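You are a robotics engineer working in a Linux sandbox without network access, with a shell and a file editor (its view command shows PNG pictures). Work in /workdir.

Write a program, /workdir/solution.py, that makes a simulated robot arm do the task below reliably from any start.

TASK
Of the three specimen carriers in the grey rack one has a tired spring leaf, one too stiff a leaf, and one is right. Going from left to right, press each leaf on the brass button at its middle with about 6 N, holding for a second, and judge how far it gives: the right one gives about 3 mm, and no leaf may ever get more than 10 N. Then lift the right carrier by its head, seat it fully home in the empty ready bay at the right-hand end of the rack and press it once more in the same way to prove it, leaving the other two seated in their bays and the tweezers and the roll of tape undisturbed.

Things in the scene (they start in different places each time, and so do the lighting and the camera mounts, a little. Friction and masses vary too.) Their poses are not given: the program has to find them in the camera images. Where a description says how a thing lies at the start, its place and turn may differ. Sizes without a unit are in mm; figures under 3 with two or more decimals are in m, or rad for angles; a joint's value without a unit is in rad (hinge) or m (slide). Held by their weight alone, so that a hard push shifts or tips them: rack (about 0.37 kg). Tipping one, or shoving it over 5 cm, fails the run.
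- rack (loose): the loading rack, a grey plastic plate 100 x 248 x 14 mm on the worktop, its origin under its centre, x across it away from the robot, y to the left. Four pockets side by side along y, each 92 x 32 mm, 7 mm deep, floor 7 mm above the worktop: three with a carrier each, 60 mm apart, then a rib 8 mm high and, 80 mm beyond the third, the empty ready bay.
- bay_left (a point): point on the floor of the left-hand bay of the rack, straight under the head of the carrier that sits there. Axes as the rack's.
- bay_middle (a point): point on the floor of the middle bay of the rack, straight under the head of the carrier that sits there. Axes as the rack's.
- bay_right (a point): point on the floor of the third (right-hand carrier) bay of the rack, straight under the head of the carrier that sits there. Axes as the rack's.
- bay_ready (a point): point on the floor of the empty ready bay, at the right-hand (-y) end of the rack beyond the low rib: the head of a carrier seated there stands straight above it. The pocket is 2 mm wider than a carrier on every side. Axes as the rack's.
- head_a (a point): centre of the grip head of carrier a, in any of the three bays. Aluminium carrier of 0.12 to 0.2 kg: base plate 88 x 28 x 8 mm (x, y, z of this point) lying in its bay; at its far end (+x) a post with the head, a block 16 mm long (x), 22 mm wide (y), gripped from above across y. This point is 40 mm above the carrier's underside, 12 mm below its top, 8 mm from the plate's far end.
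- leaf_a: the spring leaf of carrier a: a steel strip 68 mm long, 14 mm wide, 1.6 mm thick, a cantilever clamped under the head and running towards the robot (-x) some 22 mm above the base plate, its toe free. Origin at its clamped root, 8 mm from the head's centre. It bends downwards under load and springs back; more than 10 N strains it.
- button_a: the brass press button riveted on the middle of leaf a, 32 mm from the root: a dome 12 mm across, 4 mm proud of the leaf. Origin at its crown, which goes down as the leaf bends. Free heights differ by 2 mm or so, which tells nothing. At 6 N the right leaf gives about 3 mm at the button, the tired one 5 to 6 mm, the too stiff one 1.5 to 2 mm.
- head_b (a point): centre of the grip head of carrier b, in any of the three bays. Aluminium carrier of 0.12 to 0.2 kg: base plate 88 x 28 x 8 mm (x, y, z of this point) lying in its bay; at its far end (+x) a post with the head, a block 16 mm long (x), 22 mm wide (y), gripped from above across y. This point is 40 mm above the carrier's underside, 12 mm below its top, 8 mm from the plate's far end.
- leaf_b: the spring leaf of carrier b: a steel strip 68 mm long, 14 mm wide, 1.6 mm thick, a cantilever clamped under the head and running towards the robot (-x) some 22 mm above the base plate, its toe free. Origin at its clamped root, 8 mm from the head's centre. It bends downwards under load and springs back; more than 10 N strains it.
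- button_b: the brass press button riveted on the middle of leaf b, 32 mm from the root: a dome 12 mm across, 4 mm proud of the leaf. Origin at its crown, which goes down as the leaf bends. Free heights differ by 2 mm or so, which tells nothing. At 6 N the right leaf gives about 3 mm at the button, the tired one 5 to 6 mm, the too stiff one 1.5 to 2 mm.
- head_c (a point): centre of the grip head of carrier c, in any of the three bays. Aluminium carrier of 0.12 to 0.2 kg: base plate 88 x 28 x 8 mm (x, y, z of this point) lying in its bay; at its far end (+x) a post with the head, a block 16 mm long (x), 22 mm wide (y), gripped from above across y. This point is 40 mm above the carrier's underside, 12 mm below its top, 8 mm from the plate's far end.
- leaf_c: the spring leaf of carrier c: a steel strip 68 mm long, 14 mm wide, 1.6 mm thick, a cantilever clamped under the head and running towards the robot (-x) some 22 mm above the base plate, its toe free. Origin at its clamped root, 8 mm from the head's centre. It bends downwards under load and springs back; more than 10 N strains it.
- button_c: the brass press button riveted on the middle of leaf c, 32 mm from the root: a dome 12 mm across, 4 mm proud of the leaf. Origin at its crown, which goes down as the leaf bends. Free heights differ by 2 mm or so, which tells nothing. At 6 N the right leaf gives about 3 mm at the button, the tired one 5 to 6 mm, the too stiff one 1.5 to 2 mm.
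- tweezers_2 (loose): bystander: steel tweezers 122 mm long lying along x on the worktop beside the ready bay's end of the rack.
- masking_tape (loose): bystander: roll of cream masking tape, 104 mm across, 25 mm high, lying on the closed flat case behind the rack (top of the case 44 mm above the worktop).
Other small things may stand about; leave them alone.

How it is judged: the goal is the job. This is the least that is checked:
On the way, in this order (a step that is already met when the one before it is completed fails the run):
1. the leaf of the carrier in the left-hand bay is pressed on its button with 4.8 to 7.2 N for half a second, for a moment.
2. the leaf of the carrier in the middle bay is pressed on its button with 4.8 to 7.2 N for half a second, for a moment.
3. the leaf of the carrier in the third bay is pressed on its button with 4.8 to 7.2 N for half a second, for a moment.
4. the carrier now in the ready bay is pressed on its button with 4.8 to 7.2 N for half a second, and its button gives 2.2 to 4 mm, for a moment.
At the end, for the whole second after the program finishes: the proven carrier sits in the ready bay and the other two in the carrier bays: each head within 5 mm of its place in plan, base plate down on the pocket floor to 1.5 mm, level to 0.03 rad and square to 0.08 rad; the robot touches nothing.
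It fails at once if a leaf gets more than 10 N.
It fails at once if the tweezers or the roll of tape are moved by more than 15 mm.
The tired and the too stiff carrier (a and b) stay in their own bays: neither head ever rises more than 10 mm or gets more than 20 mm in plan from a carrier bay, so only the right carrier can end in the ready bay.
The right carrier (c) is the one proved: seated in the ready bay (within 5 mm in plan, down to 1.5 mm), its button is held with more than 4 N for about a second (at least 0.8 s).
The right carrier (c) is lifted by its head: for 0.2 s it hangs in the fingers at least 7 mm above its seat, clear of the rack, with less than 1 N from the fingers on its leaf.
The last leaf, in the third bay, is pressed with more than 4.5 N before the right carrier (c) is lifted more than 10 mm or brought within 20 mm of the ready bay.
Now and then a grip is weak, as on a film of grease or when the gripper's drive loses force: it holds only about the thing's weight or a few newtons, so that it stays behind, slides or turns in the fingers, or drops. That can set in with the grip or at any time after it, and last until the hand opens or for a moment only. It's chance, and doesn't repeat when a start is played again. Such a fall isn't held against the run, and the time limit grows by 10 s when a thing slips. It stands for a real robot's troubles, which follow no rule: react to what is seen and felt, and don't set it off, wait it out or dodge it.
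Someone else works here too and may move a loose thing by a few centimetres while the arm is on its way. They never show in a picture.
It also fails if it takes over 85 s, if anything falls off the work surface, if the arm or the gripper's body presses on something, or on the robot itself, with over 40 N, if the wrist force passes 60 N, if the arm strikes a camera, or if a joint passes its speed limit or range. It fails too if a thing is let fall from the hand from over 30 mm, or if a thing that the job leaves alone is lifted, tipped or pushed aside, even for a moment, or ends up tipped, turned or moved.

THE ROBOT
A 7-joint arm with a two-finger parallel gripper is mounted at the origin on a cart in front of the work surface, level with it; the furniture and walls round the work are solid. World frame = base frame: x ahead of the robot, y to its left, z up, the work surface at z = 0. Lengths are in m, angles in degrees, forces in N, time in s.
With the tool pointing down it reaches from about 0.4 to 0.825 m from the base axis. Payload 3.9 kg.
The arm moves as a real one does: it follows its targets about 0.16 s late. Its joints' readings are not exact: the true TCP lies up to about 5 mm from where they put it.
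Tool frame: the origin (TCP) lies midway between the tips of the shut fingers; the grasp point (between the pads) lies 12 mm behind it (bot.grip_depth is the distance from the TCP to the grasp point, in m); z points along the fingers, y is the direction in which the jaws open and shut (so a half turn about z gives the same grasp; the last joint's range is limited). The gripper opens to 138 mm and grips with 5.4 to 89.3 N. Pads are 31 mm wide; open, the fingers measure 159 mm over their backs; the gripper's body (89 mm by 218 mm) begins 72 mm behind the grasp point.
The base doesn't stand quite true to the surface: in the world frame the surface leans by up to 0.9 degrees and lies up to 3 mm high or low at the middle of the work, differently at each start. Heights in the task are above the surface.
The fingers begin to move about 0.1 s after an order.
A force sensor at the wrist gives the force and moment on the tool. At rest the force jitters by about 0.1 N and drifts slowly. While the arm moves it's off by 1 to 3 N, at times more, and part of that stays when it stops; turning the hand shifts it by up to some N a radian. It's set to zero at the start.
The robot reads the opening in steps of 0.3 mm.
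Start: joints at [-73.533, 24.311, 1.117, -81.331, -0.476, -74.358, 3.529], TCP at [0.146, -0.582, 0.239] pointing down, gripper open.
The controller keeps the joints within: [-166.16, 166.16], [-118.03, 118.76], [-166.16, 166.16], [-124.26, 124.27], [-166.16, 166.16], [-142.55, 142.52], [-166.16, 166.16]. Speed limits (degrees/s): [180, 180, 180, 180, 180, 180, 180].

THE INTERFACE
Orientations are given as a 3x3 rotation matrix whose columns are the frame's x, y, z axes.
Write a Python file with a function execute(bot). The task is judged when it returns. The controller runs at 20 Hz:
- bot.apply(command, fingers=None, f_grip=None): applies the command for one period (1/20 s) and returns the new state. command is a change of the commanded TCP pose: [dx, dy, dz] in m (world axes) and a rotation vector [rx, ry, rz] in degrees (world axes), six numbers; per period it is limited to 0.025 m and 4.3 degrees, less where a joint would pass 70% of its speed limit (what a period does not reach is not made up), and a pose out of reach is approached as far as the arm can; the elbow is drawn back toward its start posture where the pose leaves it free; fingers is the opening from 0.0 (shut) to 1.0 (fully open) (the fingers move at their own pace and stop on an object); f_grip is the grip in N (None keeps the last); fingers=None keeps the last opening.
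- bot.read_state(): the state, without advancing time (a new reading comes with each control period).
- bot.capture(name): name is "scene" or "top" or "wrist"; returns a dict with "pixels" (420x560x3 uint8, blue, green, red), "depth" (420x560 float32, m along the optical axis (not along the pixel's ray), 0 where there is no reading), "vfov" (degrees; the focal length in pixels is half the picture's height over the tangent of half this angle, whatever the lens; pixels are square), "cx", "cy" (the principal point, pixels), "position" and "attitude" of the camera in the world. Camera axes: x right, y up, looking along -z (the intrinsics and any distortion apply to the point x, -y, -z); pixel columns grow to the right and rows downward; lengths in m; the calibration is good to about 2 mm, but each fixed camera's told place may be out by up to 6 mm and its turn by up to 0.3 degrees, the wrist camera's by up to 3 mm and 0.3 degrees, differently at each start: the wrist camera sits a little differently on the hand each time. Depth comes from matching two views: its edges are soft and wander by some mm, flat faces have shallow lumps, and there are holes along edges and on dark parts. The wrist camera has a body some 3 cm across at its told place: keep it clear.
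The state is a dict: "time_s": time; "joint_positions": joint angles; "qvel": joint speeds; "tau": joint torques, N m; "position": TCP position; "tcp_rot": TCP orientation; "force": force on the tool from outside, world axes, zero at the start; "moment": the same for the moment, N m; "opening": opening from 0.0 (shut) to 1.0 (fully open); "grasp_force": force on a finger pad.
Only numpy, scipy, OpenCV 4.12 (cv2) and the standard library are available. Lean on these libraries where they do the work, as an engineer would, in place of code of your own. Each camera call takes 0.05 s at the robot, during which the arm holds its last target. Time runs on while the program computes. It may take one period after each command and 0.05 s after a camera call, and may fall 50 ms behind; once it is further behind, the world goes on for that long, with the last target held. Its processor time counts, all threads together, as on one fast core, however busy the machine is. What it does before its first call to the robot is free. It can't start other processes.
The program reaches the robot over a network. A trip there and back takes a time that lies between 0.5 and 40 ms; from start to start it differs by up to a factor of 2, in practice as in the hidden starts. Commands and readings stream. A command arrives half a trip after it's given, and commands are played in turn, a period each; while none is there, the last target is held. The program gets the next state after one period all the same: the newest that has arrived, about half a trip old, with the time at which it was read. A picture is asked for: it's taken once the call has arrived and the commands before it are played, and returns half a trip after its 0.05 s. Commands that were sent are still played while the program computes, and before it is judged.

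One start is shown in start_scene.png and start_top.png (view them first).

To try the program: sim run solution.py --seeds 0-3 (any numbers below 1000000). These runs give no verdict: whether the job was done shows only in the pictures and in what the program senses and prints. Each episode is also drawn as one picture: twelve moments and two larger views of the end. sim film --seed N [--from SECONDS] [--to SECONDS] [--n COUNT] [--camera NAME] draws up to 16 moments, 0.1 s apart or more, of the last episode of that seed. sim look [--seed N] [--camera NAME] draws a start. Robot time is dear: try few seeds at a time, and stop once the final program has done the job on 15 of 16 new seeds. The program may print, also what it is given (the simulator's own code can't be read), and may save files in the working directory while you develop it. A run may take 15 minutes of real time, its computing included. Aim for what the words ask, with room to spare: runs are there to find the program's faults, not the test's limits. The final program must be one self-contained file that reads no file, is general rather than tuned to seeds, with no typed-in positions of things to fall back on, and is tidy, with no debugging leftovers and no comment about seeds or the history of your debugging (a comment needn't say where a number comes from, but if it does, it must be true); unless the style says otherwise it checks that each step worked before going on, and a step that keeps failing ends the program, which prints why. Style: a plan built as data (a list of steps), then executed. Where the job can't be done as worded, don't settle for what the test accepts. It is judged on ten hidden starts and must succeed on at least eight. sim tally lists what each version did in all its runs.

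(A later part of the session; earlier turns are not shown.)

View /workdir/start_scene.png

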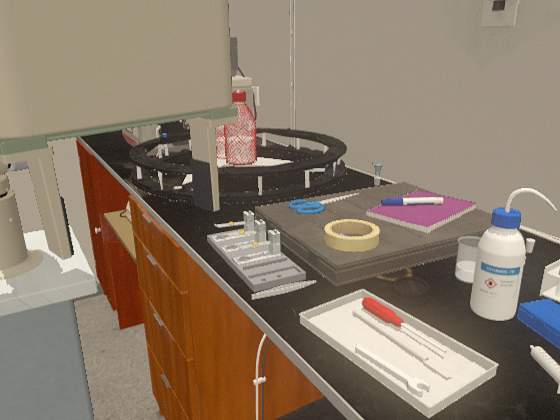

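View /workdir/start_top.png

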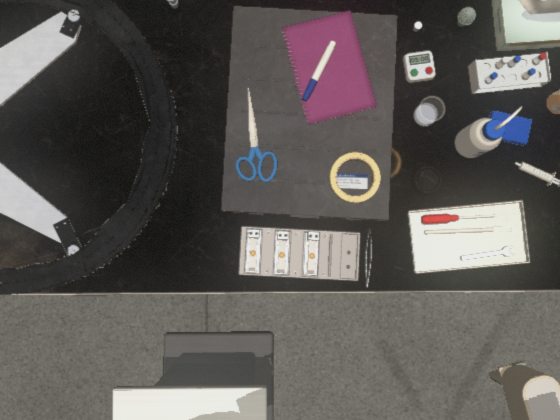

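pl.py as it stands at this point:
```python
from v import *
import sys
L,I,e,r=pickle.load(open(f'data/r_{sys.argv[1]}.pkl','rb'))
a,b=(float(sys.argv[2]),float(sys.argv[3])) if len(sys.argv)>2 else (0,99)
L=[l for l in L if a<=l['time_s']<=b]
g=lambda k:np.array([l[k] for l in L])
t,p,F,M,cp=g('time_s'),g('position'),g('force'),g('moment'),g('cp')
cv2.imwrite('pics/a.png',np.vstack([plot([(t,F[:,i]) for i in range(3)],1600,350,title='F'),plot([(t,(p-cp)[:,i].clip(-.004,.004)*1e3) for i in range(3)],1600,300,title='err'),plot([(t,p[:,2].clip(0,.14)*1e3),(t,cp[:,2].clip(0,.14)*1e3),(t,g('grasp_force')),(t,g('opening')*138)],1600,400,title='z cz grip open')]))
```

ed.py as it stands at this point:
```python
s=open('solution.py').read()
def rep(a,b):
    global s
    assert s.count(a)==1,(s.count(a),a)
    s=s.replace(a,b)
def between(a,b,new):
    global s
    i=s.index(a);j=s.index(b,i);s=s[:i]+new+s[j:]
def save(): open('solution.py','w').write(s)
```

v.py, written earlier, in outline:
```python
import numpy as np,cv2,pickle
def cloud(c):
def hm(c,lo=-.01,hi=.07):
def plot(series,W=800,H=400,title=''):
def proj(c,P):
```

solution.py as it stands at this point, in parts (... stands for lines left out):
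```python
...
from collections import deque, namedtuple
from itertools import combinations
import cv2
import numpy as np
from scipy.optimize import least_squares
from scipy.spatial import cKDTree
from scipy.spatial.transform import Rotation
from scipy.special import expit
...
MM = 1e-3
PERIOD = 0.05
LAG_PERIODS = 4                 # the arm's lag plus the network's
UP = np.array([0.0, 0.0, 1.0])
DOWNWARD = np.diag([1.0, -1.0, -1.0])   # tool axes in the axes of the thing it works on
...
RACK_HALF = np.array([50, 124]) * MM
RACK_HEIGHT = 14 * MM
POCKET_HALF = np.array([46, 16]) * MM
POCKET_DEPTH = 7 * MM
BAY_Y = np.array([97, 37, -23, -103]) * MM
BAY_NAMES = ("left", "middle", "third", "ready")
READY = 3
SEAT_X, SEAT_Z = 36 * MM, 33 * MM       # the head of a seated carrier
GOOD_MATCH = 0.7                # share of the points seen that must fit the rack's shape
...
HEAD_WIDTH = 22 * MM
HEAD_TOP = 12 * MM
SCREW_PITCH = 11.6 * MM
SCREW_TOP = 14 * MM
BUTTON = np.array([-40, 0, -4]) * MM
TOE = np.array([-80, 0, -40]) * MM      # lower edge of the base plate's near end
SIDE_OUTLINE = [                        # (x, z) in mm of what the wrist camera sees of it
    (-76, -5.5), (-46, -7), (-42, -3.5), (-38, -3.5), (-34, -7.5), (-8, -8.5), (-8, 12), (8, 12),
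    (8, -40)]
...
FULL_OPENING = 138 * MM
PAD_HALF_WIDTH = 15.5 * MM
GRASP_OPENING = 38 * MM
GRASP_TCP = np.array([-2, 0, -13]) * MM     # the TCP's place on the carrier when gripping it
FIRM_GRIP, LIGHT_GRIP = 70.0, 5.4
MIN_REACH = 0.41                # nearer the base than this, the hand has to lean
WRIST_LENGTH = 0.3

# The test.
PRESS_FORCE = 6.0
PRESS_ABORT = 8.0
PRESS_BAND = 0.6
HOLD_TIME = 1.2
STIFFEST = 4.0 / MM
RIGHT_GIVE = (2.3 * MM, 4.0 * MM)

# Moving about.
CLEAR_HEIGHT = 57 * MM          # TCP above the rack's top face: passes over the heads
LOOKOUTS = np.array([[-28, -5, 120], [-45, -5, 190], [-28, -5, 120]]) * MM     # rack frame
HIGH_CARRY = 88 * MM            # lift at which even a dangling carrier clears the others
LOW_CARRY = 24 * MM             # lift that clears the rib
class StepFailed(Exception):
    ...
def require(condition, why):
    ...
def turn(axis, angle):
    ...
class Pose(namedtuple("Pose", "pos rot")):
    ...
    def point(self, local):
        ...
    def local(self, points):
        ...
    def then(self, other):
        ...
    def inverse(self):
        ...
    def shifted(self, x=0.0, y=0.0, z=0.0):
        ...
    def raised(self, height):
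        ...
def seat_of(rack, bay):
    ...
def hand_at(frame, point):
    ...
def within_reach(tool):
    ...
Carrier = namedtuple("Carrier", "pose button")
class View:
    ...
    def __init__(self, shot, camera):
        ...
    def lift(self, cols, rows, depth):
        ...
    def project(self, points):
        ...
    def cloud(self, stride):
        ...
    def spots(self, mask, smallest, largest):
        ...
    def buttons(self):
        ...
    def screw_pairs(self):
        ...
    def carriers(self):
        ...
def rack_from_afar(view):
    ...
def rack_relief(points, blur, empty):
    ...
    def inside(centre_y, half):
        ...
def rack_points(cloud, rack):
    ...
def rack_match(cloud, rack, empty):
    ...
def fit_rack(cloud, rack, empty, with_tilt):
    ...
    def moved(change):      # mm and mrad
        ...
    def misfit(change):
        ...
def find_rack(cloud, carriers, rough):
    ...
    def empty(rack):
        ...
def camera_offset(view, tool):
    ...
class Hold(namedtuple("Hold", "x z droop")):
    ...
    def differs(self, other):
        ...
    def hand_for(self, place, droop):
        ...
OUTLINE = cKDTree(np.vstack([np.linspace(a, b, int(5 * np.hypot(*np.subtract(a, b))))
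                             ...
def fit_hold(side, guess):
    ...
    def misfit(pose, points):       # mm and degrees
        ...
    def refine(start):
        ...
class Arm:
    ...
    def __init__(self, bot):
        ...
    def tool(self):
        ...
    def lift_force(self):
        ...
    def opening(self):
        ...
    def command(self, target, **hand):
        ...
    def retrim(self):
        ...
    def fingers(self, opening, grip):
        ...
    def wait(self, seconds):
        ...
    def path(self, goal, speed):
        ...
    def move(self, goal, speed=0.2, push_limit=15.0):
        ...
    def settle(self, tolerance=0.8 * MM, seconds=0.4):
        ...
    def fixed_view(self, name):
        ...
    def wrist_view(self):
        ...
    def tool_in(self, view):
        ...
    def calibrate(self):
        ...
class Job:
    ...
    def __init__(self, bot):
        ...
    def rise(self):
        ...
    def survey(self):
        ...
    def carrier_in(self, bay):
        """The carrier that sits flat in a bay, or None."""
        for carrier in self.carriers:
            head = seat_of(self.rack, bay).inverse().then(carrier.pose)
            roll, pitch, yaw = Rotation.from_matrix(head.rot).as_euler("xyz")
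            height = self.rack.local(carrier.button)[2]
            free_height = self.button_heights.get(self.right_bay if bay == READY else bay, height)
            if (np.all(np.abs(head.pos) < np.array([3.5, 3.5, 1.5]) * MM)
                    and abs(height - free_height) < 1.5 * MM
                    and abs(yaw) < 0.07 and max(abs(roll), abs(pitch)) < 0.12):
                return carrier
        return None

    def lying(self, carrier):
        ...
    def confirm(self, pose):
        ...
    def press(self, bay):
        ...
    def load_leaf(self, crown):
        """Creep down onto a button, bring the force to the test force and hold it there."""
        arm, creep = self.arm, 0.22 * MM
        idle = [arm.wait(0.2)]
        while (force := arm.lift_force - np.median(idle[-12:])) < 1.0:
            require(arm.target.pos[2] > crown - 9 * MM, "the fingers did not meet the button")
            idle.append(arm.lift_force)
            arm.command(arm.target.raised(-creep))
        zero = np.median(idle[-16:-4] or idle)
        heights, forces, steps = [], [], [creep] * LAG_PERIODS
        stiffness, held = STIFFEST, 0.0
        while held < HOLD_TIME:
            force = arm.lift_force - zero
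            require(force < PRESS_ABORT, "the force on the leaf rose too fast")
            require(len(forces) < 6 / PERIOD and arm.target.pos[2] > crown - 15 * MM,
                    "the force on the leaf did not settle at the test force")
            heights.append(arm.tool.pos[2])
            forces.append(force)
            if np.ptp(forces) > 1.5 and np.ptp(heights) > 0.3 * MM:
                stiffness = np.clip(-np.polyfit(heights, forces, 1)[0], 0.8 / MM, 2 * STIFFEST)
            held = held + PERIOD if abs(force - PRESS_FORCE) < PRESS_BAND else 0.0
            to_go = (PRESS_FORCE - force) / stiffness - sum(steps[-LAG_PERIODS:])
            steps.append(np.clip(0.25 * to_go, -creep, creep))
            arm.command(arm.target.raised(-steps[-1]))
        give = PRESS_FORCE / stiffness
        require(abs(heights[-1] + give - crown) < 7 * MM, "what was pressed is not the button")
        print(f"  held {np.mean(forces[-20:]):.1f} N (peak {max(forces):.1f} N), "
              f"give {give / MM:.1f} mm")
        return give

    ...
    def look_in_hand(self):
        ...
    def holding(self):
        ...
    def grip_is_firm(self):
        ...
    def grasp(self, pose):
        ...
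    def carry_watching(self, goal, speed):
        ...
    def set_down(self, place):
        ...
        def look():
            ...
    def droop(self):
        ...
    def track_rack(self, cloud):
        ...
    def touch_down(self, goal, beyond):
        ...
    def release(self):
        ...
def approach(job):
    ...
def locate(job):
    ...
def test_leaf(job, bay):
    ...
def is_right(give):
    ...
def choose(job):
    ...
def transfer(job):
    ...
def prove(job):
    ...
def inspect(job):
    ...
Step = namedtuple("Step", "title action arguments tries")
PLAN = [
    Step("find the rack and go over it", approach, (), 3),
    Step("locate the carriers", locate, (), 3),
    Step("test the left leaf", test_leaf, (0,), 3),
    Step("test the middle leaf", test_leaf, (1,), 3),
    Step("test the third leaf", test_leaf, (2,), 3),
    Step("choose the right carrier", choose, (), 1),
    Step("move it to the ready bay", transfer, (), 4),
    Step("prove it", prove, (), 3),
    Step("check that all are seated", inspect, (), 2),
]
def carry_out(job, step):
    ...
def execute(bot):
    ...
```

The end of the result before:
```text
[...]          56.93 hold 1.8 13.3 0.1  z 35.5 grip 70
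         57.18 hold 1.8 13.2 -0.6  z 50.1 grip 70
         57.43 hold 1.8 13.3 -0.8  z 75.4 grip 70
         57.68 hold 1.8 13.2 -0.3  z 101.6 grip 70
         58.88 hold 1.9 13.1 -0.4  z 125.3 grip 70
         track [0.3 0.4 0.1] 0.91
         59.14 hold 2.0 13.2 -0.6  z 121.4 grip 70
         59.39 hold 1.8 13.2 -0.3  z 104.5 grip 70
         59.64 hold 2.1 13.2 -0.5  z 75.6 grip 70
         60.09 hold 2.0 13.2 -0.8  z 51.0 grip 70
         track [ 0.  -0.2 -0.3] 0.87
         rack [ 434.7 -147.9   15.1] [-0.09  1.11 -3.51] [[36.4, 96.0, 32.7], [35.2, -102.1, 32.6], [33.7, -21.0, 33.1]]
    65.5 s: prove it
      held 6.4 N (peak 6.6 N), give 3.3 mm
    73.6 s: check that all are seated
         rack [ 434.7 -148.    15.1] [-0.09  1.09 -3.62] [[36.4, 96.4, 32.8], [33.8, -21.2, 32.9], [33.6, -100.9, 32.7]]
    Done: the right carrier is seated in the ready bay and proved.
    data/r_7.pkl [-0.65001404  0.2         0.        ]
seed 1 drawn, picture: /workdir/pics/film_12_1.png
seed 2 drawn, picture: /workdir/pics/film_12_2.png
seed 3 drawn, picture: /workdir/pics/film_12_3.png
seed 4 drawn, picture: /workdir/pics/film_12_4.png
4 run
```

```bash
cd /workdir; python3 pl.py 6 8 34
```

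View /workdir/pics/a.png

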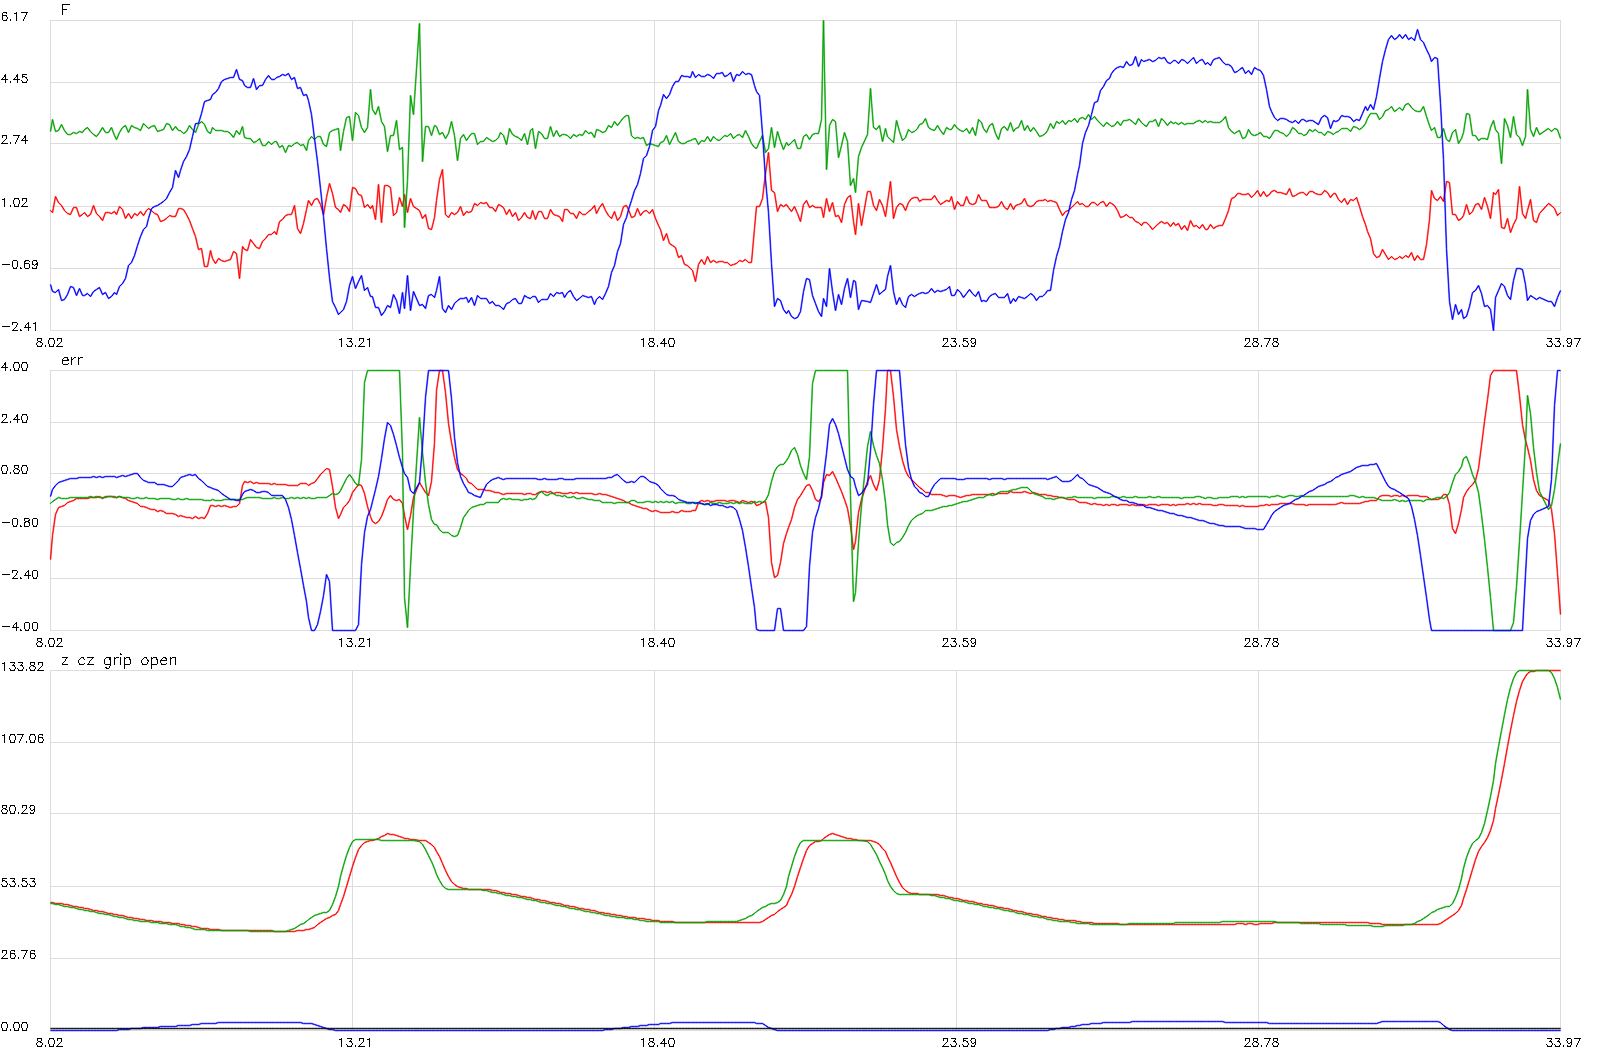

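```bash
cd /workdir; python3 - <<'E'
from ed import *
rep('''            held = held + PERIOD if abs(force - PRESS_FORCE) < PRESS_BAND else 0.0
            to_go = (PRESS_FORCE - force) / stiffness - sum(steps[-LAG_PERIODS:])
            steps.append(np.clip(0.25 * to_go, -creep, creep))
''','''            excess = np.mean(forces[-3:]) - PRESS_FORCE
            held = held + PERIOD if abs(excess) < PRESS_BAND else 0.0
            # Aim a little short, as the arm runs on, and back off only if need be, as it hunts.
            to_go = (PRESS_FORCE - 0.25 - force) / stiffness - sum(steps[-LAG_PERIODS:])
            steps.append(np.clip(0.22 * to_go, -creep if excess > PRESS_BAND else 0.0, creep))
''')
rep("PRESS_BAND = 0.6","PRESS_BAND = 0.75")
rep("HOLD_TIME = 1.2","HOLD_TIME = 1.15")
rep("[3.5, 3.5, 1.5]","[4.5, 4.5, 1.5]")
save()
E
python3 mk.py; sim run dev.py --seeds 4-11 > o.txt; grep -v -e confirm -e track -e ' s: [tlcfm]' o.txt | awk '!/hold/ || ($5>3||$5<-3||$4<11.5||$9<60)'
```

```text
seed 4: ran (50.95 s, 0.38 s of it while the program computed)
  peaks (forces smoothed over 0.04 s; joint_speed as a share of its limit): {'wrist_N': 6.24, 'joint_speed': 0.17}
  printed:
         rack [ 435.3 -147.8   14.9] [-0.03  1.03 -3.67] [[35.1, 96.1, 32.4], [35.7, 37.0, 32.7], [35.6, -21.9, 32.7]]
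      held 5.8 N (peak 6.0 N), give 5.7 mm
      held 6.0 N (peak 6.1 N), give 3.2 mm
      held 6.4 N (peak 6.6 N), give 2.0 mm
      middle is right, left tired, third too stiff
         rack [ 435.1 -148.    15. ] [-0.09  1.12 -3.33] [[36.7, 96.4, 32.7], [35.0, -102.0, 32.8], [33.8, -21.4, 33.1]]
    40.3 s: prove it
      held 6.0 N (peak 6.1 N), give 3.3 mm
         rack [ 435.1 -148.    15. ] [-0.09  1.12 -3.42] [[36.5, 96.1, 32.7], [33.7, -21.3, 32.8], [33.2, -101.8, 32.8]]
    Done: the right carrier is seated in the ready bay and proved.
    data/r_8.pkl [-0.65001404  0.2         0.        ]
seed 5: ran (49.83 s, 0.36 s of it while the program computed)
  peaks (forces smoothed over 0.04 s; joint_speed as a share of its limit): {'wrist_N': 6.51, 'joint_speed': 0.18}
  printed:
         rack [ 432.2 -114.2   11.6] [ 0.84  0.46 -2.37] [[35.0, 96.7, 32.6], [34.7, 38.3, 33.0], [35.3, -20.7, 32.9]]
      held 5.6 N (peak 5.9 N), give 2.0 mm
      held 5.7 N (peak 5.9 N), give 6.1 mm
      held 5.7 N (peak 5.9 N), give 3.2 mm
      third is right, middle tired, left too stiff
         rack [ 432.3 -114.3   11.6] [ 0.75  0.54 -2.35] [[35.0, 96.8, 32.5], [35.9, -101.6, 33.0], [33.6, 38.7, 33.0]]
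    39.4 s: prove it
      held 5.7 N (peak 5.8 N), give 3.4 mm
         rack [ 432.4 -114.3   11.7] [ 0.75  0.57 -2.03] [[35.4, 96.7, 32.6], [33.7, 38.6, 33.0], [32.9, -100.0, 32.9]]
    Done: the right carrier is seated in the ready bay and proved.
    data/r_9.pkl [0.75630044 1.         0.        ]
seed 6: ran (54.94 s, 0.33 s of it while the program computed)
  peaks (forces smoothed over 0.04 s; joint_speed as a share of its limit): {'wrist_N': 6.31, 'joint_speed': 0.15}
  printed:
         rack [ 427.3 -196.2   17.8] [ 0.43  1.08 -1.44] [[36.6, 97.2, 32.5], [36.2, 36.2, 32.8], [35.0, -21.8, 33.0]]
      held 6.0 N (peak 6.3 N), give 3.2 mm
      held 5.8 N (peak 6.0 N), give 5.4 mm
      held 5.7 N (peak 5.9 N), give 2.0 mm
      left is right, middle tired, third too stiff
         rack [ 427.1 -195.9   17.8] [ 0.26  1.18 -1.53] [[35.8, -103.0, 32.7], [33.8, 37.4, 32.7], [34.0, -21.7, 32.9]]
    43.4 s: prove it
      held 5.7 N (peak 5.8 N), give 3.5 mm
         rack [ 427.  -195.8   17.8] [ 0.25  1.22 -1.83] [[33.7, 37.5, 32.8], [33.8, -21.9, 32.8], [33.6, -100.9, 32.8]]
    Done: the right carrier is seated in the ready bay and proved.
    data/r_11.pkl [-1.67556362  1.1         0.        ]
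seed 7: ran (52.39 s, 0.32 s of it while the program computed)
  peaks (forces smoothed over 0.04 s; joint_speed as a share of its limit): {'wrist_N': 6.35, 'joint_speed': 0.17}
  printed:
         rack [ 428.6 -130.1   14.4] [ 0.72  0.22 -2.6 ] [[35.1, 97.5, 32.5], [36.6, 37.5, 33.0], [35.4, -23.0, 33.1]]
      held 5.8 N (peak 6.1 N), give 3.5 mm
      held 5.8 N (peak 5.9 N), give 2.0 mm
      held 5.6 N (peak 5.8 N), give 6.1 mm
      left is right, third tired, middle too stiff
         rack [ 428.7 -130.    14.5] [ 0.66  0.29 -2.58] [[36.0, -103.1, 33.2], [33.7, 38.0, 32.9], [33.8, -22.0, 33.1]]
    41.7 s: prove it
      held 5.7 N (peak 5.8 N), give 3.2 mm
         rack [ 428.8 -130.    14.5] [ 0.67  0.35 -2.46] [[33.7, 38.0, 33.2], [33.6, -21.8, 33.3], [33.6, -103.2, 33.1]]
    Done: the right carrier is seated in the ready bay and proved.
    data/r_10.pkl [-1.76572542 -0.7         0.        ]
seed 8: ran (53.53 s, 0.32 s of it while the program computed)
  peaks (forces smoothed over 0.04 s; joint_speed as a share of its limit): {'wrist_N': 6.93, 'joint_speed': 0.18}
  printed:
         rack [427.8 -76.5  14.2] [-0.11  0.81  0.96] [[36.0, 96.4, 32.8], [34.9, 36.9, 32.7], [35.5, -23.4, 32.8]]
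      held 5.7 N (peak 5.9 N), give 3.3 mm
      held 5.6 N (peak 5.8 N), give 5.4 mm
      held 5.7 N (peak 5.8 N), give 2.1 mm
      left is right, middle tired, third too stiff
         rack [427.9 -77.   14.3] [-0.23  0.89  1.21] [[35.6, -101.9, 33.0], [33.6, 37.3, 32.9], [33.7, -23.1, 32.9]]
    42.6 s: prove it
      held 5.7 N (peak 5.9 N), give 3.4 mm
         rack [428.  -76.8  14.3] [-0.23  0.93  1.21] [[33.5, 36.5, 32.6], [33.4, -23.1, 32.6], [33.0, -101.2, 32.6]]
    Done: the right carrier is seated in the ready bay and proved.
    data/r_12.pkl [-2.07695275 -0.7         0.        ]
seed 9: ran (59.29 s, 0.4 s of it while the program computed)
  peaks (forces smoothed over 0.04 s; joint_speed as a share of its limit): {'wrist_N': 5.86, 'joint_speed': 0.15}
  printed:
         rack [ 416.9 -190.7   12.7] [-0.17  0.94  1.07] [[35.9, 98.6, 33.0], [34.8, 37.8, 33.1], [34.6, -21.5, 33.3]]
      held 5.7 N (peak 6.0 N), give 5.7 mm
      held 6.2 N (peak 6.4 N), give 2.0 mm
      held 5.9 N (peak 6.1 N), give 3.2 mm
      third is right, left tired, middle too stiff
         32.76 hold 1.9 13.6 -0.4  z 32.4 grip 32
         32.76 hold 1.9 13.5 -0.8  z 32.4 grip 32
         33.17 hold 1.8 13.5 -0.5  z 32.4 grip 20
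         rack [ 416.9 -191.    12.8] [-0.22  0.86  1.11] [[34.2, 99.1, 32.8], [34.9, -20.5, 33.3], [33.8, 38.8, 32.9]]
         rack [ 416.9 -190.4   12.8] [-0.29  0.93  1.21] [[35.5, -102.2, 33.3], [34.3, 98.2, 32.9], [33.8, 37.7, 32.9]]
    48.6 s: prove it
      held 6.0 N (peak 6.2 N), give 2.9 mm
         rack [ 417.  -190.4   12.8] [-0.27  0.89  1.18] [[34.1, 98.0, 33.0], [33.8, 37.9, 33.1], [33.5, -101.0, 33.0]]
    Done: the right carrier is seated in the ready bay and proved.
    data/r_14.pkl [-1.60513891  1.3         0.        ]
seed 10: ran (65.13 s, 0.38 s of it while the program computed)
  peaks (forces smoothed over 0.04 s; joint_speed as a share of its limit): {'wrist_N': 6.49, 'joint_speed': 0.14}
  printed:
         rack [ 431.5 -233.8   12.5] [ 0.62  1.06 -2.86] [[35.6, 96.6, 32.6], [35.7, 38.2, 33.0], [35.9, -22.2, 33.1]]
      held 5.8 N (peak 6.1 N), give 3.5 mm
      held 5.7 N (peak 5.9 N), give 5.8 mm
      held 5.7 N (peak 5.9 N), give 2.0 mm
      left is right, middle tired, third too stiff
         32.73 hold 1.9 12.7 3.3  z 110.1 grip 13
         32.98 hold 1.5 11.5 7.3  z 115.7 grip 70
         33.23 hold 1.6 11.5 7.8  z 102.6 grip 70
         33.88 hold 1.6 11.5 7.4  z 79.8 grip 70
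         34.13 hold 1.7 11.4 7.1  z 78.1 grip 70
         34.38 hold 1.6 11.4 7.1  z 67.8 grip 70
         34.68 hold 1.6 11.4 6.9  z 60.3 grip 70
         37.98 hold 1.7 11.5 0.1  z 35.1 grip 5
         rack [ 430.6 -234.1   12.7] [ 0.58  1.   -2.65] [[36.8, 96.7, 32.7], [34.2, 39.1, 32.8], [34.6, -20.5, 33.1]]
         rack [ 430.5 -233.4   12.6] [ 0.5   1.07 -2.7 ] [[36.1, -102.9, 32.9], [34.3, 38.5, 33.2], [34.6, -21.5, 33.1]]
    54.6 s: prove it
      held 5.7 N (peak 5.8 N), give 3.2 mm
         rack [ 430.9 -233.3   12.5] [ 0.49  1.17 -2.76] [[33.8, 38.3, 33.1], [34.1, -21.2, 33.4], [33.2, -100.8, 33.1]]
    Done: the right carrier is seated in the ready bay and proved.
    data/r_15.pkl [-3.19639575 -1.7         0.        ]
seed 11: ran (51.93 s, 0.36 s of it while the program computed)
  peaks (forces smoothed over 0.04 s; joint_speed as a share of its limit): {'wrist_N': 5.41, 'joint_speed': 0.16}
  printed:
         rack [ 425.1 -168.5    7.6] [-0.41  0.18 -4.13] [[35.2, 38.8, 33.3], [33.8, 97.8, 33.1], [34.9, -22.9, 33.0]]
      held 6.0 N (peak 6.3 N), give 2.1 mm
      held 6.0 N (peak 6.1 N), give 3.2 mm
      held 5.7 N (peak 5.8 N), give 5.6 mm
      middle is right, third tired, left too stiff
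         rack [ 423.9 -167.4    7.8] [-0.51  0.21 -3.93] [[35.5, 97.1, 32.8], [35.5, -103.5, 32.8], [33.9, -21.5, 32.9]]
    41.4 s: prove it
      held 6.2 N (peak 6.4 N), give 3.0 mm
         rack [ 424.1 -167.5    7.8] [-0.51  0.31 -3.93] [[35.3, 97.1, 33.1], [33.6, -22.2, 32.9], [33.3, -102.4, 32.9]]
    Done: the right carrier is seated in the ready bay and proved.
    data/r_13.pkl [-3.79433193  1.          0.        ]
seed 4 drawn, picture: /workdir/pics/film_20_4.png
seed 5 drawn, picture: /workdir/pics/film_20_5.png
seed 6 drawn, picture: /workdir/pics/film_20_6.png
seed 7 drawn, picture: /workdir/pics/film_20_7.png
seed 8 drawn, picture: /workdir/pics/film_20_8.png
seed 9 drawn, picture: /workdir/pics/film_20_9.png
seed 10 drawn, picture: /workdir/pics/film_20_10.png
seed 11 drawn, picture: /workdir/pics/film_20_11.png
8 run
```

```bash
cd /workdir; awk '/^seed 9: ran/,/^seed 11: ran/' o.txt | grep -v 'test the'; python3 -c "
from v import *
np.set_printoptions(precision=2,suppress=True,linewidth=200)
for n,a,b in((14,32.0,34),(15,32.2,33.2)):
  L,I,e,r=pickle.load(open(f'data/r_{n}.pkl','rb'))
  for l in L:
    if a<=l['time_s']<=b: print(round(l['time_s'],2),l['position']*1e3,l['force'],l['moment'],round(l['opening']*138,1),round(l['grasp_force'],1))
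  print()
"; python3 pl.py 15 30 42; sim film --seed 10 --from 32 --to 40 --n 12 --camera wrist
```

View /workdir/pics/a.png

```text
seed 9: ran (59.29 s, 0.4 s of it while the program computed)
  peaks (forces smoothed over 0.04 s; joint_speed as a share of its limit): {'wrist_N': 5.86, 'joint_speed': 0.15}
  printed:
    0.0 s: find the rack and go over it
    3.9 s: locate the carriers
         rack [ 416.9 -190.7   12.7] [-0.17  0.94  1.07] [[35.9, 98.6, 33.0], [34.8, 37.8, 33.1], [34.6, -21.5, 33.3]]
         confirm [-0.9 -0.1  0.3]
      held 5.7 N (peak 6.0 N), give 5.7 mm
         confirm [-0.3 -0.2  0.3]
      held 6.2 N (peak 6.4 N), give 2.0 mm
         confirm [ 0.2 -0.1  0.1]
      held 5.9 N (peak 6.1 N), give 3.2 mm
    29.4 s: choose the right carrier
      third is right, left tired, middle too stiff
    29.4 s: move it to the ready bay
         confirm [-0.6  1.3 -0. ]
         32.76 hold 1.9 13.6 -0.4  z 32.4 grip 32
         32.76 hold 1.9 13.5 -0.8  z 32.4 grip 32
         33.17 hold 1.8 13.5 -0.5  z 32.4 grip 20
      failed at 34.6 s: the grip was weak, so the carrier was put back
         rack [ 416.9 -191.    12.8] [-0.22  0.86  1.11] [[34.2, 99.1, 32.8], [34.9, -20.5, 33.3], [33.8, 38.8, 32.9]]
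         confirm [ 0.3  0.5 -0.1]
         40.59 hold 1.7 13.7 -0.4  z 32.3 grip 70
         40.84 hold 1.9 13.5 -0.8  z 33.9 grip 70
         41.09 hold 1.7 13.6 -0.4  z 46.4 grip 70
         41.40 hold 1.7 13.6 -0.3  z 55.7 grip 70
         41.65 hold 1.7 13.5 -0.7  z 59.2 grip 70
         41.90 hold 1.8 13.6 -0.4  z 57.3 grip 70
         42.15 hold 1.8 13.5 -0.4  z 56.2 grip 70
         42.40 hold 1.8 13.4 -0.9  z 55.9 grip 70
         42.40 hold 1.8 13.4 -0.8  z 55.9 grip 70
         track [ 0.4  1.5 -0.1] 0.9
         42.71 hold 1.8 13.5 -0.3  z 54.9 grip 70
         43.36 hold 1.8 13.4 -0.8  z 48.4 grip 70
         track [-0.   0.3 -0.1] 0.88
         rack [ 416.9 -190.4   12.8] [-0.29  0.93  1.21] [[35.5, -102.2, 33.3], [34.3, 98.2, 32.9], [33.8, 37.7, 32.9]]
    48.6 s: prove it
         confirm [0.8 0.2 0.1]
      held 6.0 N (peak 6.2 N), give 2.9 mm
    56.7 s: check that all are seated
         rack [ 417.  -190.4   12.8] [-0.27  0.89  1.18] [[34.1, 98.0, 33.0], [33.8, 37.9, 33.1], [33.5, -101.0, 33.0]]
    Done: the right carrier is seated in the ready bay and proved.
    data/r_14.pkl [-1.60513891  1.3         0.        ]
seed 10: ran (65.13 s, 0.38 s of it while the program computed)
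  peaks (forces smoothed over 0.04 s; joint_speed as a share of its limit): {'wrist_N': 6.49, 'joint_speed': 0.14}
  printed:
    0.0 s: find the rack and go over it
    3.8 s: locate the carriers
         rack [ 431.5 -233.8   12.5] [ 0.62  1.06 -2.86] [[35.6, 96.6, 32.6], [35.7, 38.2, 33.0], [35.9, -22.2, 33.1]]
         confirm [-0.5 -0.1  0.1]
      held 5.8 N (peak 6.1 N), give 3.5 mm
         confirm [-0.2 -0.3 -0.1]
      held 5.7 N (peak 5.9 N), give 5.8 mm
         confirm [ 0.3 -0.5  0.3]
      held 5.7 N (peak 5.9 N), give 2.0 mm
    27.4 s: choose the right carrier
      left is right, middle tired, third too stiff
    27.4 s: move it to the ready bay
         confirm [ 0. -0.  0.]
         31.57 hold 2.1 13.6 -0.6  z 32.3 grip 70
         31.82 hold 2.1 13.7 -0.5  z 33.7 grip 70
         32.08 hold 2.1 13.7 -0.4  z 48.1 grip 70
         32.33 hold 2.2 13.5 -0.6  z 72.6 grip 70
         32.58 hold 2.2 13.7 -0.1  z 98.0 grip 70
         32.73 hold 1.9 12.7 3.3  z 110.1 grip 13
         32.98 hold 1.5 11.5 7.3  z 115.7 grip 70
         33.23 hold 1.6 11.5 7.8  z 102.6 grip 70
         33.88 hold 1.6 11.5 7.4  z 79.8 grip 70
         34.13 hold 1.7 11.4 7.1  z 78.1 grip 70
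         34.38 hold 1.6 11.4 7.1  z 67.8 grip 70
         34.68 hold 1.6 11.4 6.9  z 60.3 grip 70
         37.98 hold 1.7 11.5 0.1  z 35.1 grip 5
      failed at 39.1 s: the grip was weak, so the carrier was put back
         rack [ 430.6 -234.1   12.7] [ 0.58  1.   -2.65] [[36.8, 96.7, 32.7], [34.2, 39.1, 32.8], [34.6, -20.5, 33.1]]
         confirm [-0.1  0.3 -0.2]
         45.59 hold 2.0 13.7 -0.5  z 32.3 grip 70
         45.84 hold 1.9 13.7 -0.0  z 33.7 grip 70
         46.09 hold 2.0 13.7 -0.6  z 48.1 grip 70
         46.34 hold 2.1 13.6 -0.4  z 72.7 grip 70
         46.59 hold 2.2 13.7 -0.8  z 98.1 grip 70
         48.10 hold 2.0 13.7 -0.6  z 120.0 grip 70
         track [0.9 0.6 0.1] 0.88
         48.35 hold 1.9 13.7 -0.4  z 116.6 grip 70
         48.60 hold 1.9 13.6 -0.4  z 100.5 grip 70
         48.85 hold 1.9 13.7 -0.2  z 71.5 grip 70
         49.30 hold 2.0 13.6 -0.2  z 46.8 grip 70
         track [0.2 0.2 0.1] 0.81
         rack [ 430.5 -233.4   12.6] [ 0.5   1.07 -2.7 ] [[36.1, -102.9, 32.9], [34.3, 38.5, 33.2], [34.6, -21.5, 33.1]]
    54.6 s: prove it
         confirm [ 0.8 -0.5  0.2]
      held 5.7 N (peak 5.8 N), give 3.2 mm
    62.5 s: check that all are seated
         rack [ 430.9 -233.3   12.5] [ 0.49  1.17 -2.76] [[33.8, 38.3, 33.1], [34.1, -21.2, 33.4], [33.2, -100.8, 33.1]]
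    Done: the right carrier is seated in the ready bay and proved.
    data/r_15.pkl [-3.19639575 -1.7         0.        ]
seed 11: ran (51.93 s, 0.36 s of it while the program computed)
32.01 [ 446.68 -208.89   29.8 ] [-0.84  1.36 -1.75] [ 0.02 -0.05 -0.01] 38.1 0.0
32.06 [ 446.66 -208.96   30.18] [-0.55  1.81 -1.82] [ 0.02 -0.04 -0.01] 38.1 0.0
32.11 [ 446.72 -209.1    30.51] [-1.    1.62 -2.34] [ 0.01 -0.04 -0.01] 38.1 0.0
32.16 [ 447.06 -209.33   31.02] [-1.25  1.82 -2.05] [ 0.03 -0.03 -0.01] 38.1 0.0
32.21 [ 447.78 -209.61   31.47] [-1.15  1.54 -1.71] [-0.01 -0.04 -0.  ] 38.1 0.0
32.26 [ 448.55 -209.65   31.74] [-1.07  1.79 -1.88] [ 0.02 -0.05 -0.  ] 38.1 0.0
32.31 [ 449.08 -209.77   31.94] [-0.89  1.67 -2.02] [ 0.01 -0.05 -0.01] 38.1 0.0
32.36 [ 449.34 -209.99   32.08] [-0.92  1.56 -2.08] [ 0.   -0.06 -0.01] 38.1 0.0
32.41 [ 449.47 -210.07   32.18] [-1.04  1.54 -1.83] [ 0.02 -0.05 -0.01] 38.1 0.0
32.46 [ 449.54 -210.16   32.25] [-1.06  1.54 -1.8 ] [ 0.02 -0.04  0.  ] 38.1 0.0
32.51 [ 449.58 -210.21   32.3 ] [-0.88  1.75 -1.79] [ 0.01 -0.03 -0.01] 32.0 0.0
32.56 [ 449.52 -210.29   32.34] [-1.41 -0.59 -2.78] [ 0.2  -0.02  0.01] 21.8 58.8
32.61 [ 449.58 -210.26   32.34] [-0.9   1.7  -2.04] [ 0.02 -0.05 -0.02] 21.8 70.0
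32.66 [ 449.53 -210.3    32.34] [-0.83  1.68 -2.26] [ 0.08 -0.08 -0.02] 21.8 70.0
32.71 [ 449.52 -210.32   32.35] [-0.82  1.81 -2.33] [ 0.07 -0.09 -0.02] 21.8 70.0
32.76 [ 449.54 -210.39   32.37] [-0.74  1.48 -2.4 ] [ 0.03 -0.06 -0.02] 21.8 32.1
32.92 [ 449.52 -210.35   32.35] [-0.72  1.34 -2.05] [-0.04 -0.09 -0.02] 22.1 20.0
32.97 [ 449.54 -210.36   32.37] [-0.61  1.32 -1.91] [-0.05 -0.09 -0.01] 22.1 19.9
33.02 [ 449.51 -210.36   32.36] [-0.8   1.3  -2.07] [-0.06 -0.08 -0.01] 22.1 19.9
33.07 [ 449.5  -210.34   32.36] [-0.79  1.11 -1.92] [-0.05 -0.09 -0.01] 22.1 19.9
33.12 [ 449.5  -210.35   32.36] [-0.93  1.18 -1.87] [-0.06 -0.1  -0.01] 22.1 19.9
33.17 [ 449.51 -210.36   32.36] [-0.74  1.09 -1.8 ] [-0.06 -0.08 -0.01] 22.1 19.9
33.27 [ 449.52 -210.37   32.37] [-0.7   1.3  -1.91] [-0.06 -0.09 -0.01] 22.1 19.9
33.32 [ 449.51 -210.34   32.34] [-0.83  1.27 -1.64] [-0.07 -0.08  0.  ] 22.1 19.9
33.37 [ 449.49 -210.38   32.37] [-0.8   1.25 -1.73] [-0.08 -0.07 -0.01] 22.1 19.9
33.42 [ 449.52 -210.35   32.36] [-0.97  1.22 -1.67] [-0.08 -0.08 -0.01] 22.1 19.9
33.47 [ 449.52 -210.35   32.36] [-0.67  1.03 -1.62] [-0.1  -0.08 -0.  ] 22.1 19.9
33.52 [ 449.53 -210.34   32.36] [-0.91  1.   -1.48] [-0.11 -0.08 -0.01] 22.1 19.9
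33.57 [ 449.49 -210.36   32.35] [-0.91  0.99 -1.45] [-0.1  -0.06 -0.  ] 22.1 19.9
33.62 [ 449.51 -210.37   32.36] [-0.82  1.03 -1.37] [-0.1  -0.06 -0.  ] 22.1 19.9
33.67 [ 449.52 -210.33   32.34] [-1.03  1.03 -1.39] [-0.1  -0.06  0.  ] 22.1 19.9
33.72 [ 449.54 -210.32   32.36] [-1.    1.03 -1.05] [-0.11 -0.04 -0.01] 22.1 19.9
33.77 [ 449.54 -210.34   32.37] [-0.99  1.   -0.98] [-0.11 -0.01 -0.01] 22.1 19.9
33.82 [ 449.53 -210.33   32.36] [-1.02  1.12 -0.95] [-0.11 -0.   -0.01] 22.1 19.9
33.87 [ 449.52 -210.34   32.33] [-1.21  0.86 -0.87] [-0.12 -0.01 -0.01] 22.1 19.9
33.92 [ 449.52 -210.3    32.34] [-1.12  0.93 -0.76] [-0.11  0.01  0.  ] 22.1 19.9
33.97 [ 449.55 -210.29   32.35] [-1.38  0.93 -0.29] [-0.11  0.05 -0.01] 22.1 19.9

32.23 [ 471.02 -138.99   62.69] [ 0.96 -1.76 -2.17] [ 0.01 -0.13  0.04] 21.8 70.0
32.27 [ 470.29 -138.89   67.14] [ 0.03 -1.63 -2.52] [ 0.04 -0.03  0.05] 21.8 70.0
32.33 [ 469.87 -138.84   72.62] [ 0.42 -1.58 -2.12] [ 0.05 -0.02  0.05] 21.8 70.0
32.42 [ 470.76 -139.26   84.61] [ 0.35 -1.42 -0.32] [ 0.04 -0.05  0.04] 21.8 70.0
32.48 [ 471.06 -139.4    88.95] [ 0.96 -1.53 -1.62] [ 0.01 -0.11  0.04] 21.8 70.0
32.52 [ 470.34 -139.18   93.17] [ 0.27 -1.   -1.76] [ 0.04 -0.03  0.04] 21.8 70.0
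32.58 [ 469.98 -139.06   97.97] [-0.05 -1.75 -1.53] [ 0.04 -0.01  0.04] 21.8 70.0
32.67 [ 470.65 -139.38  107.16] [ 0.65 -1.22 -0.48] [ 0.03 -0.04  0.05] 21.8 39.3
32.73 [ 470.72 -139.47  110.13] [ 0.55 -1.3  -0.77] [ 0.02 -0.02  0.05] 22.1 13.5
32.83 [ 470.32 -139.21  114.57] [ 0.4  -1.   -1.17] [ 0.06 -0.01  0.04] 21.8 70.0
32.88 [ 470.49 -139.35  115.81] [ 0.52 -1.47 -0.84] [ 0.02 -0.04  0.05] 21.8 70.0
32.92 [ 470.61 -139.42  115.99] [ 0.74 -1.6  -0.95] [ 0.   -0.08  0.04] 21.8 70.0
32.98 [ 470.29 -139.28  115.72] [ 0.   -1.38 -2.02] [ 0.04 -0.01  0.04] 21.8 70.0
33.08 [ 472.06 -139.84  114.77] [-0.37 -1.39 -1.16] [0.05 0.03 0.04] 21.8 70.0
33.12 [ 474.86 -140.61  112.43] [-0.07 -1.32 -0.41] [ 0.06 -0.06  0.04] 21.8 70.0
33.17 [ 476.77 -141.26  108.52] [ 1.73 -2.25  0.25] [-0.03 -0.22  0.04] 21.8 70.0

picture: /workdir/pics/part_0_10.png
```

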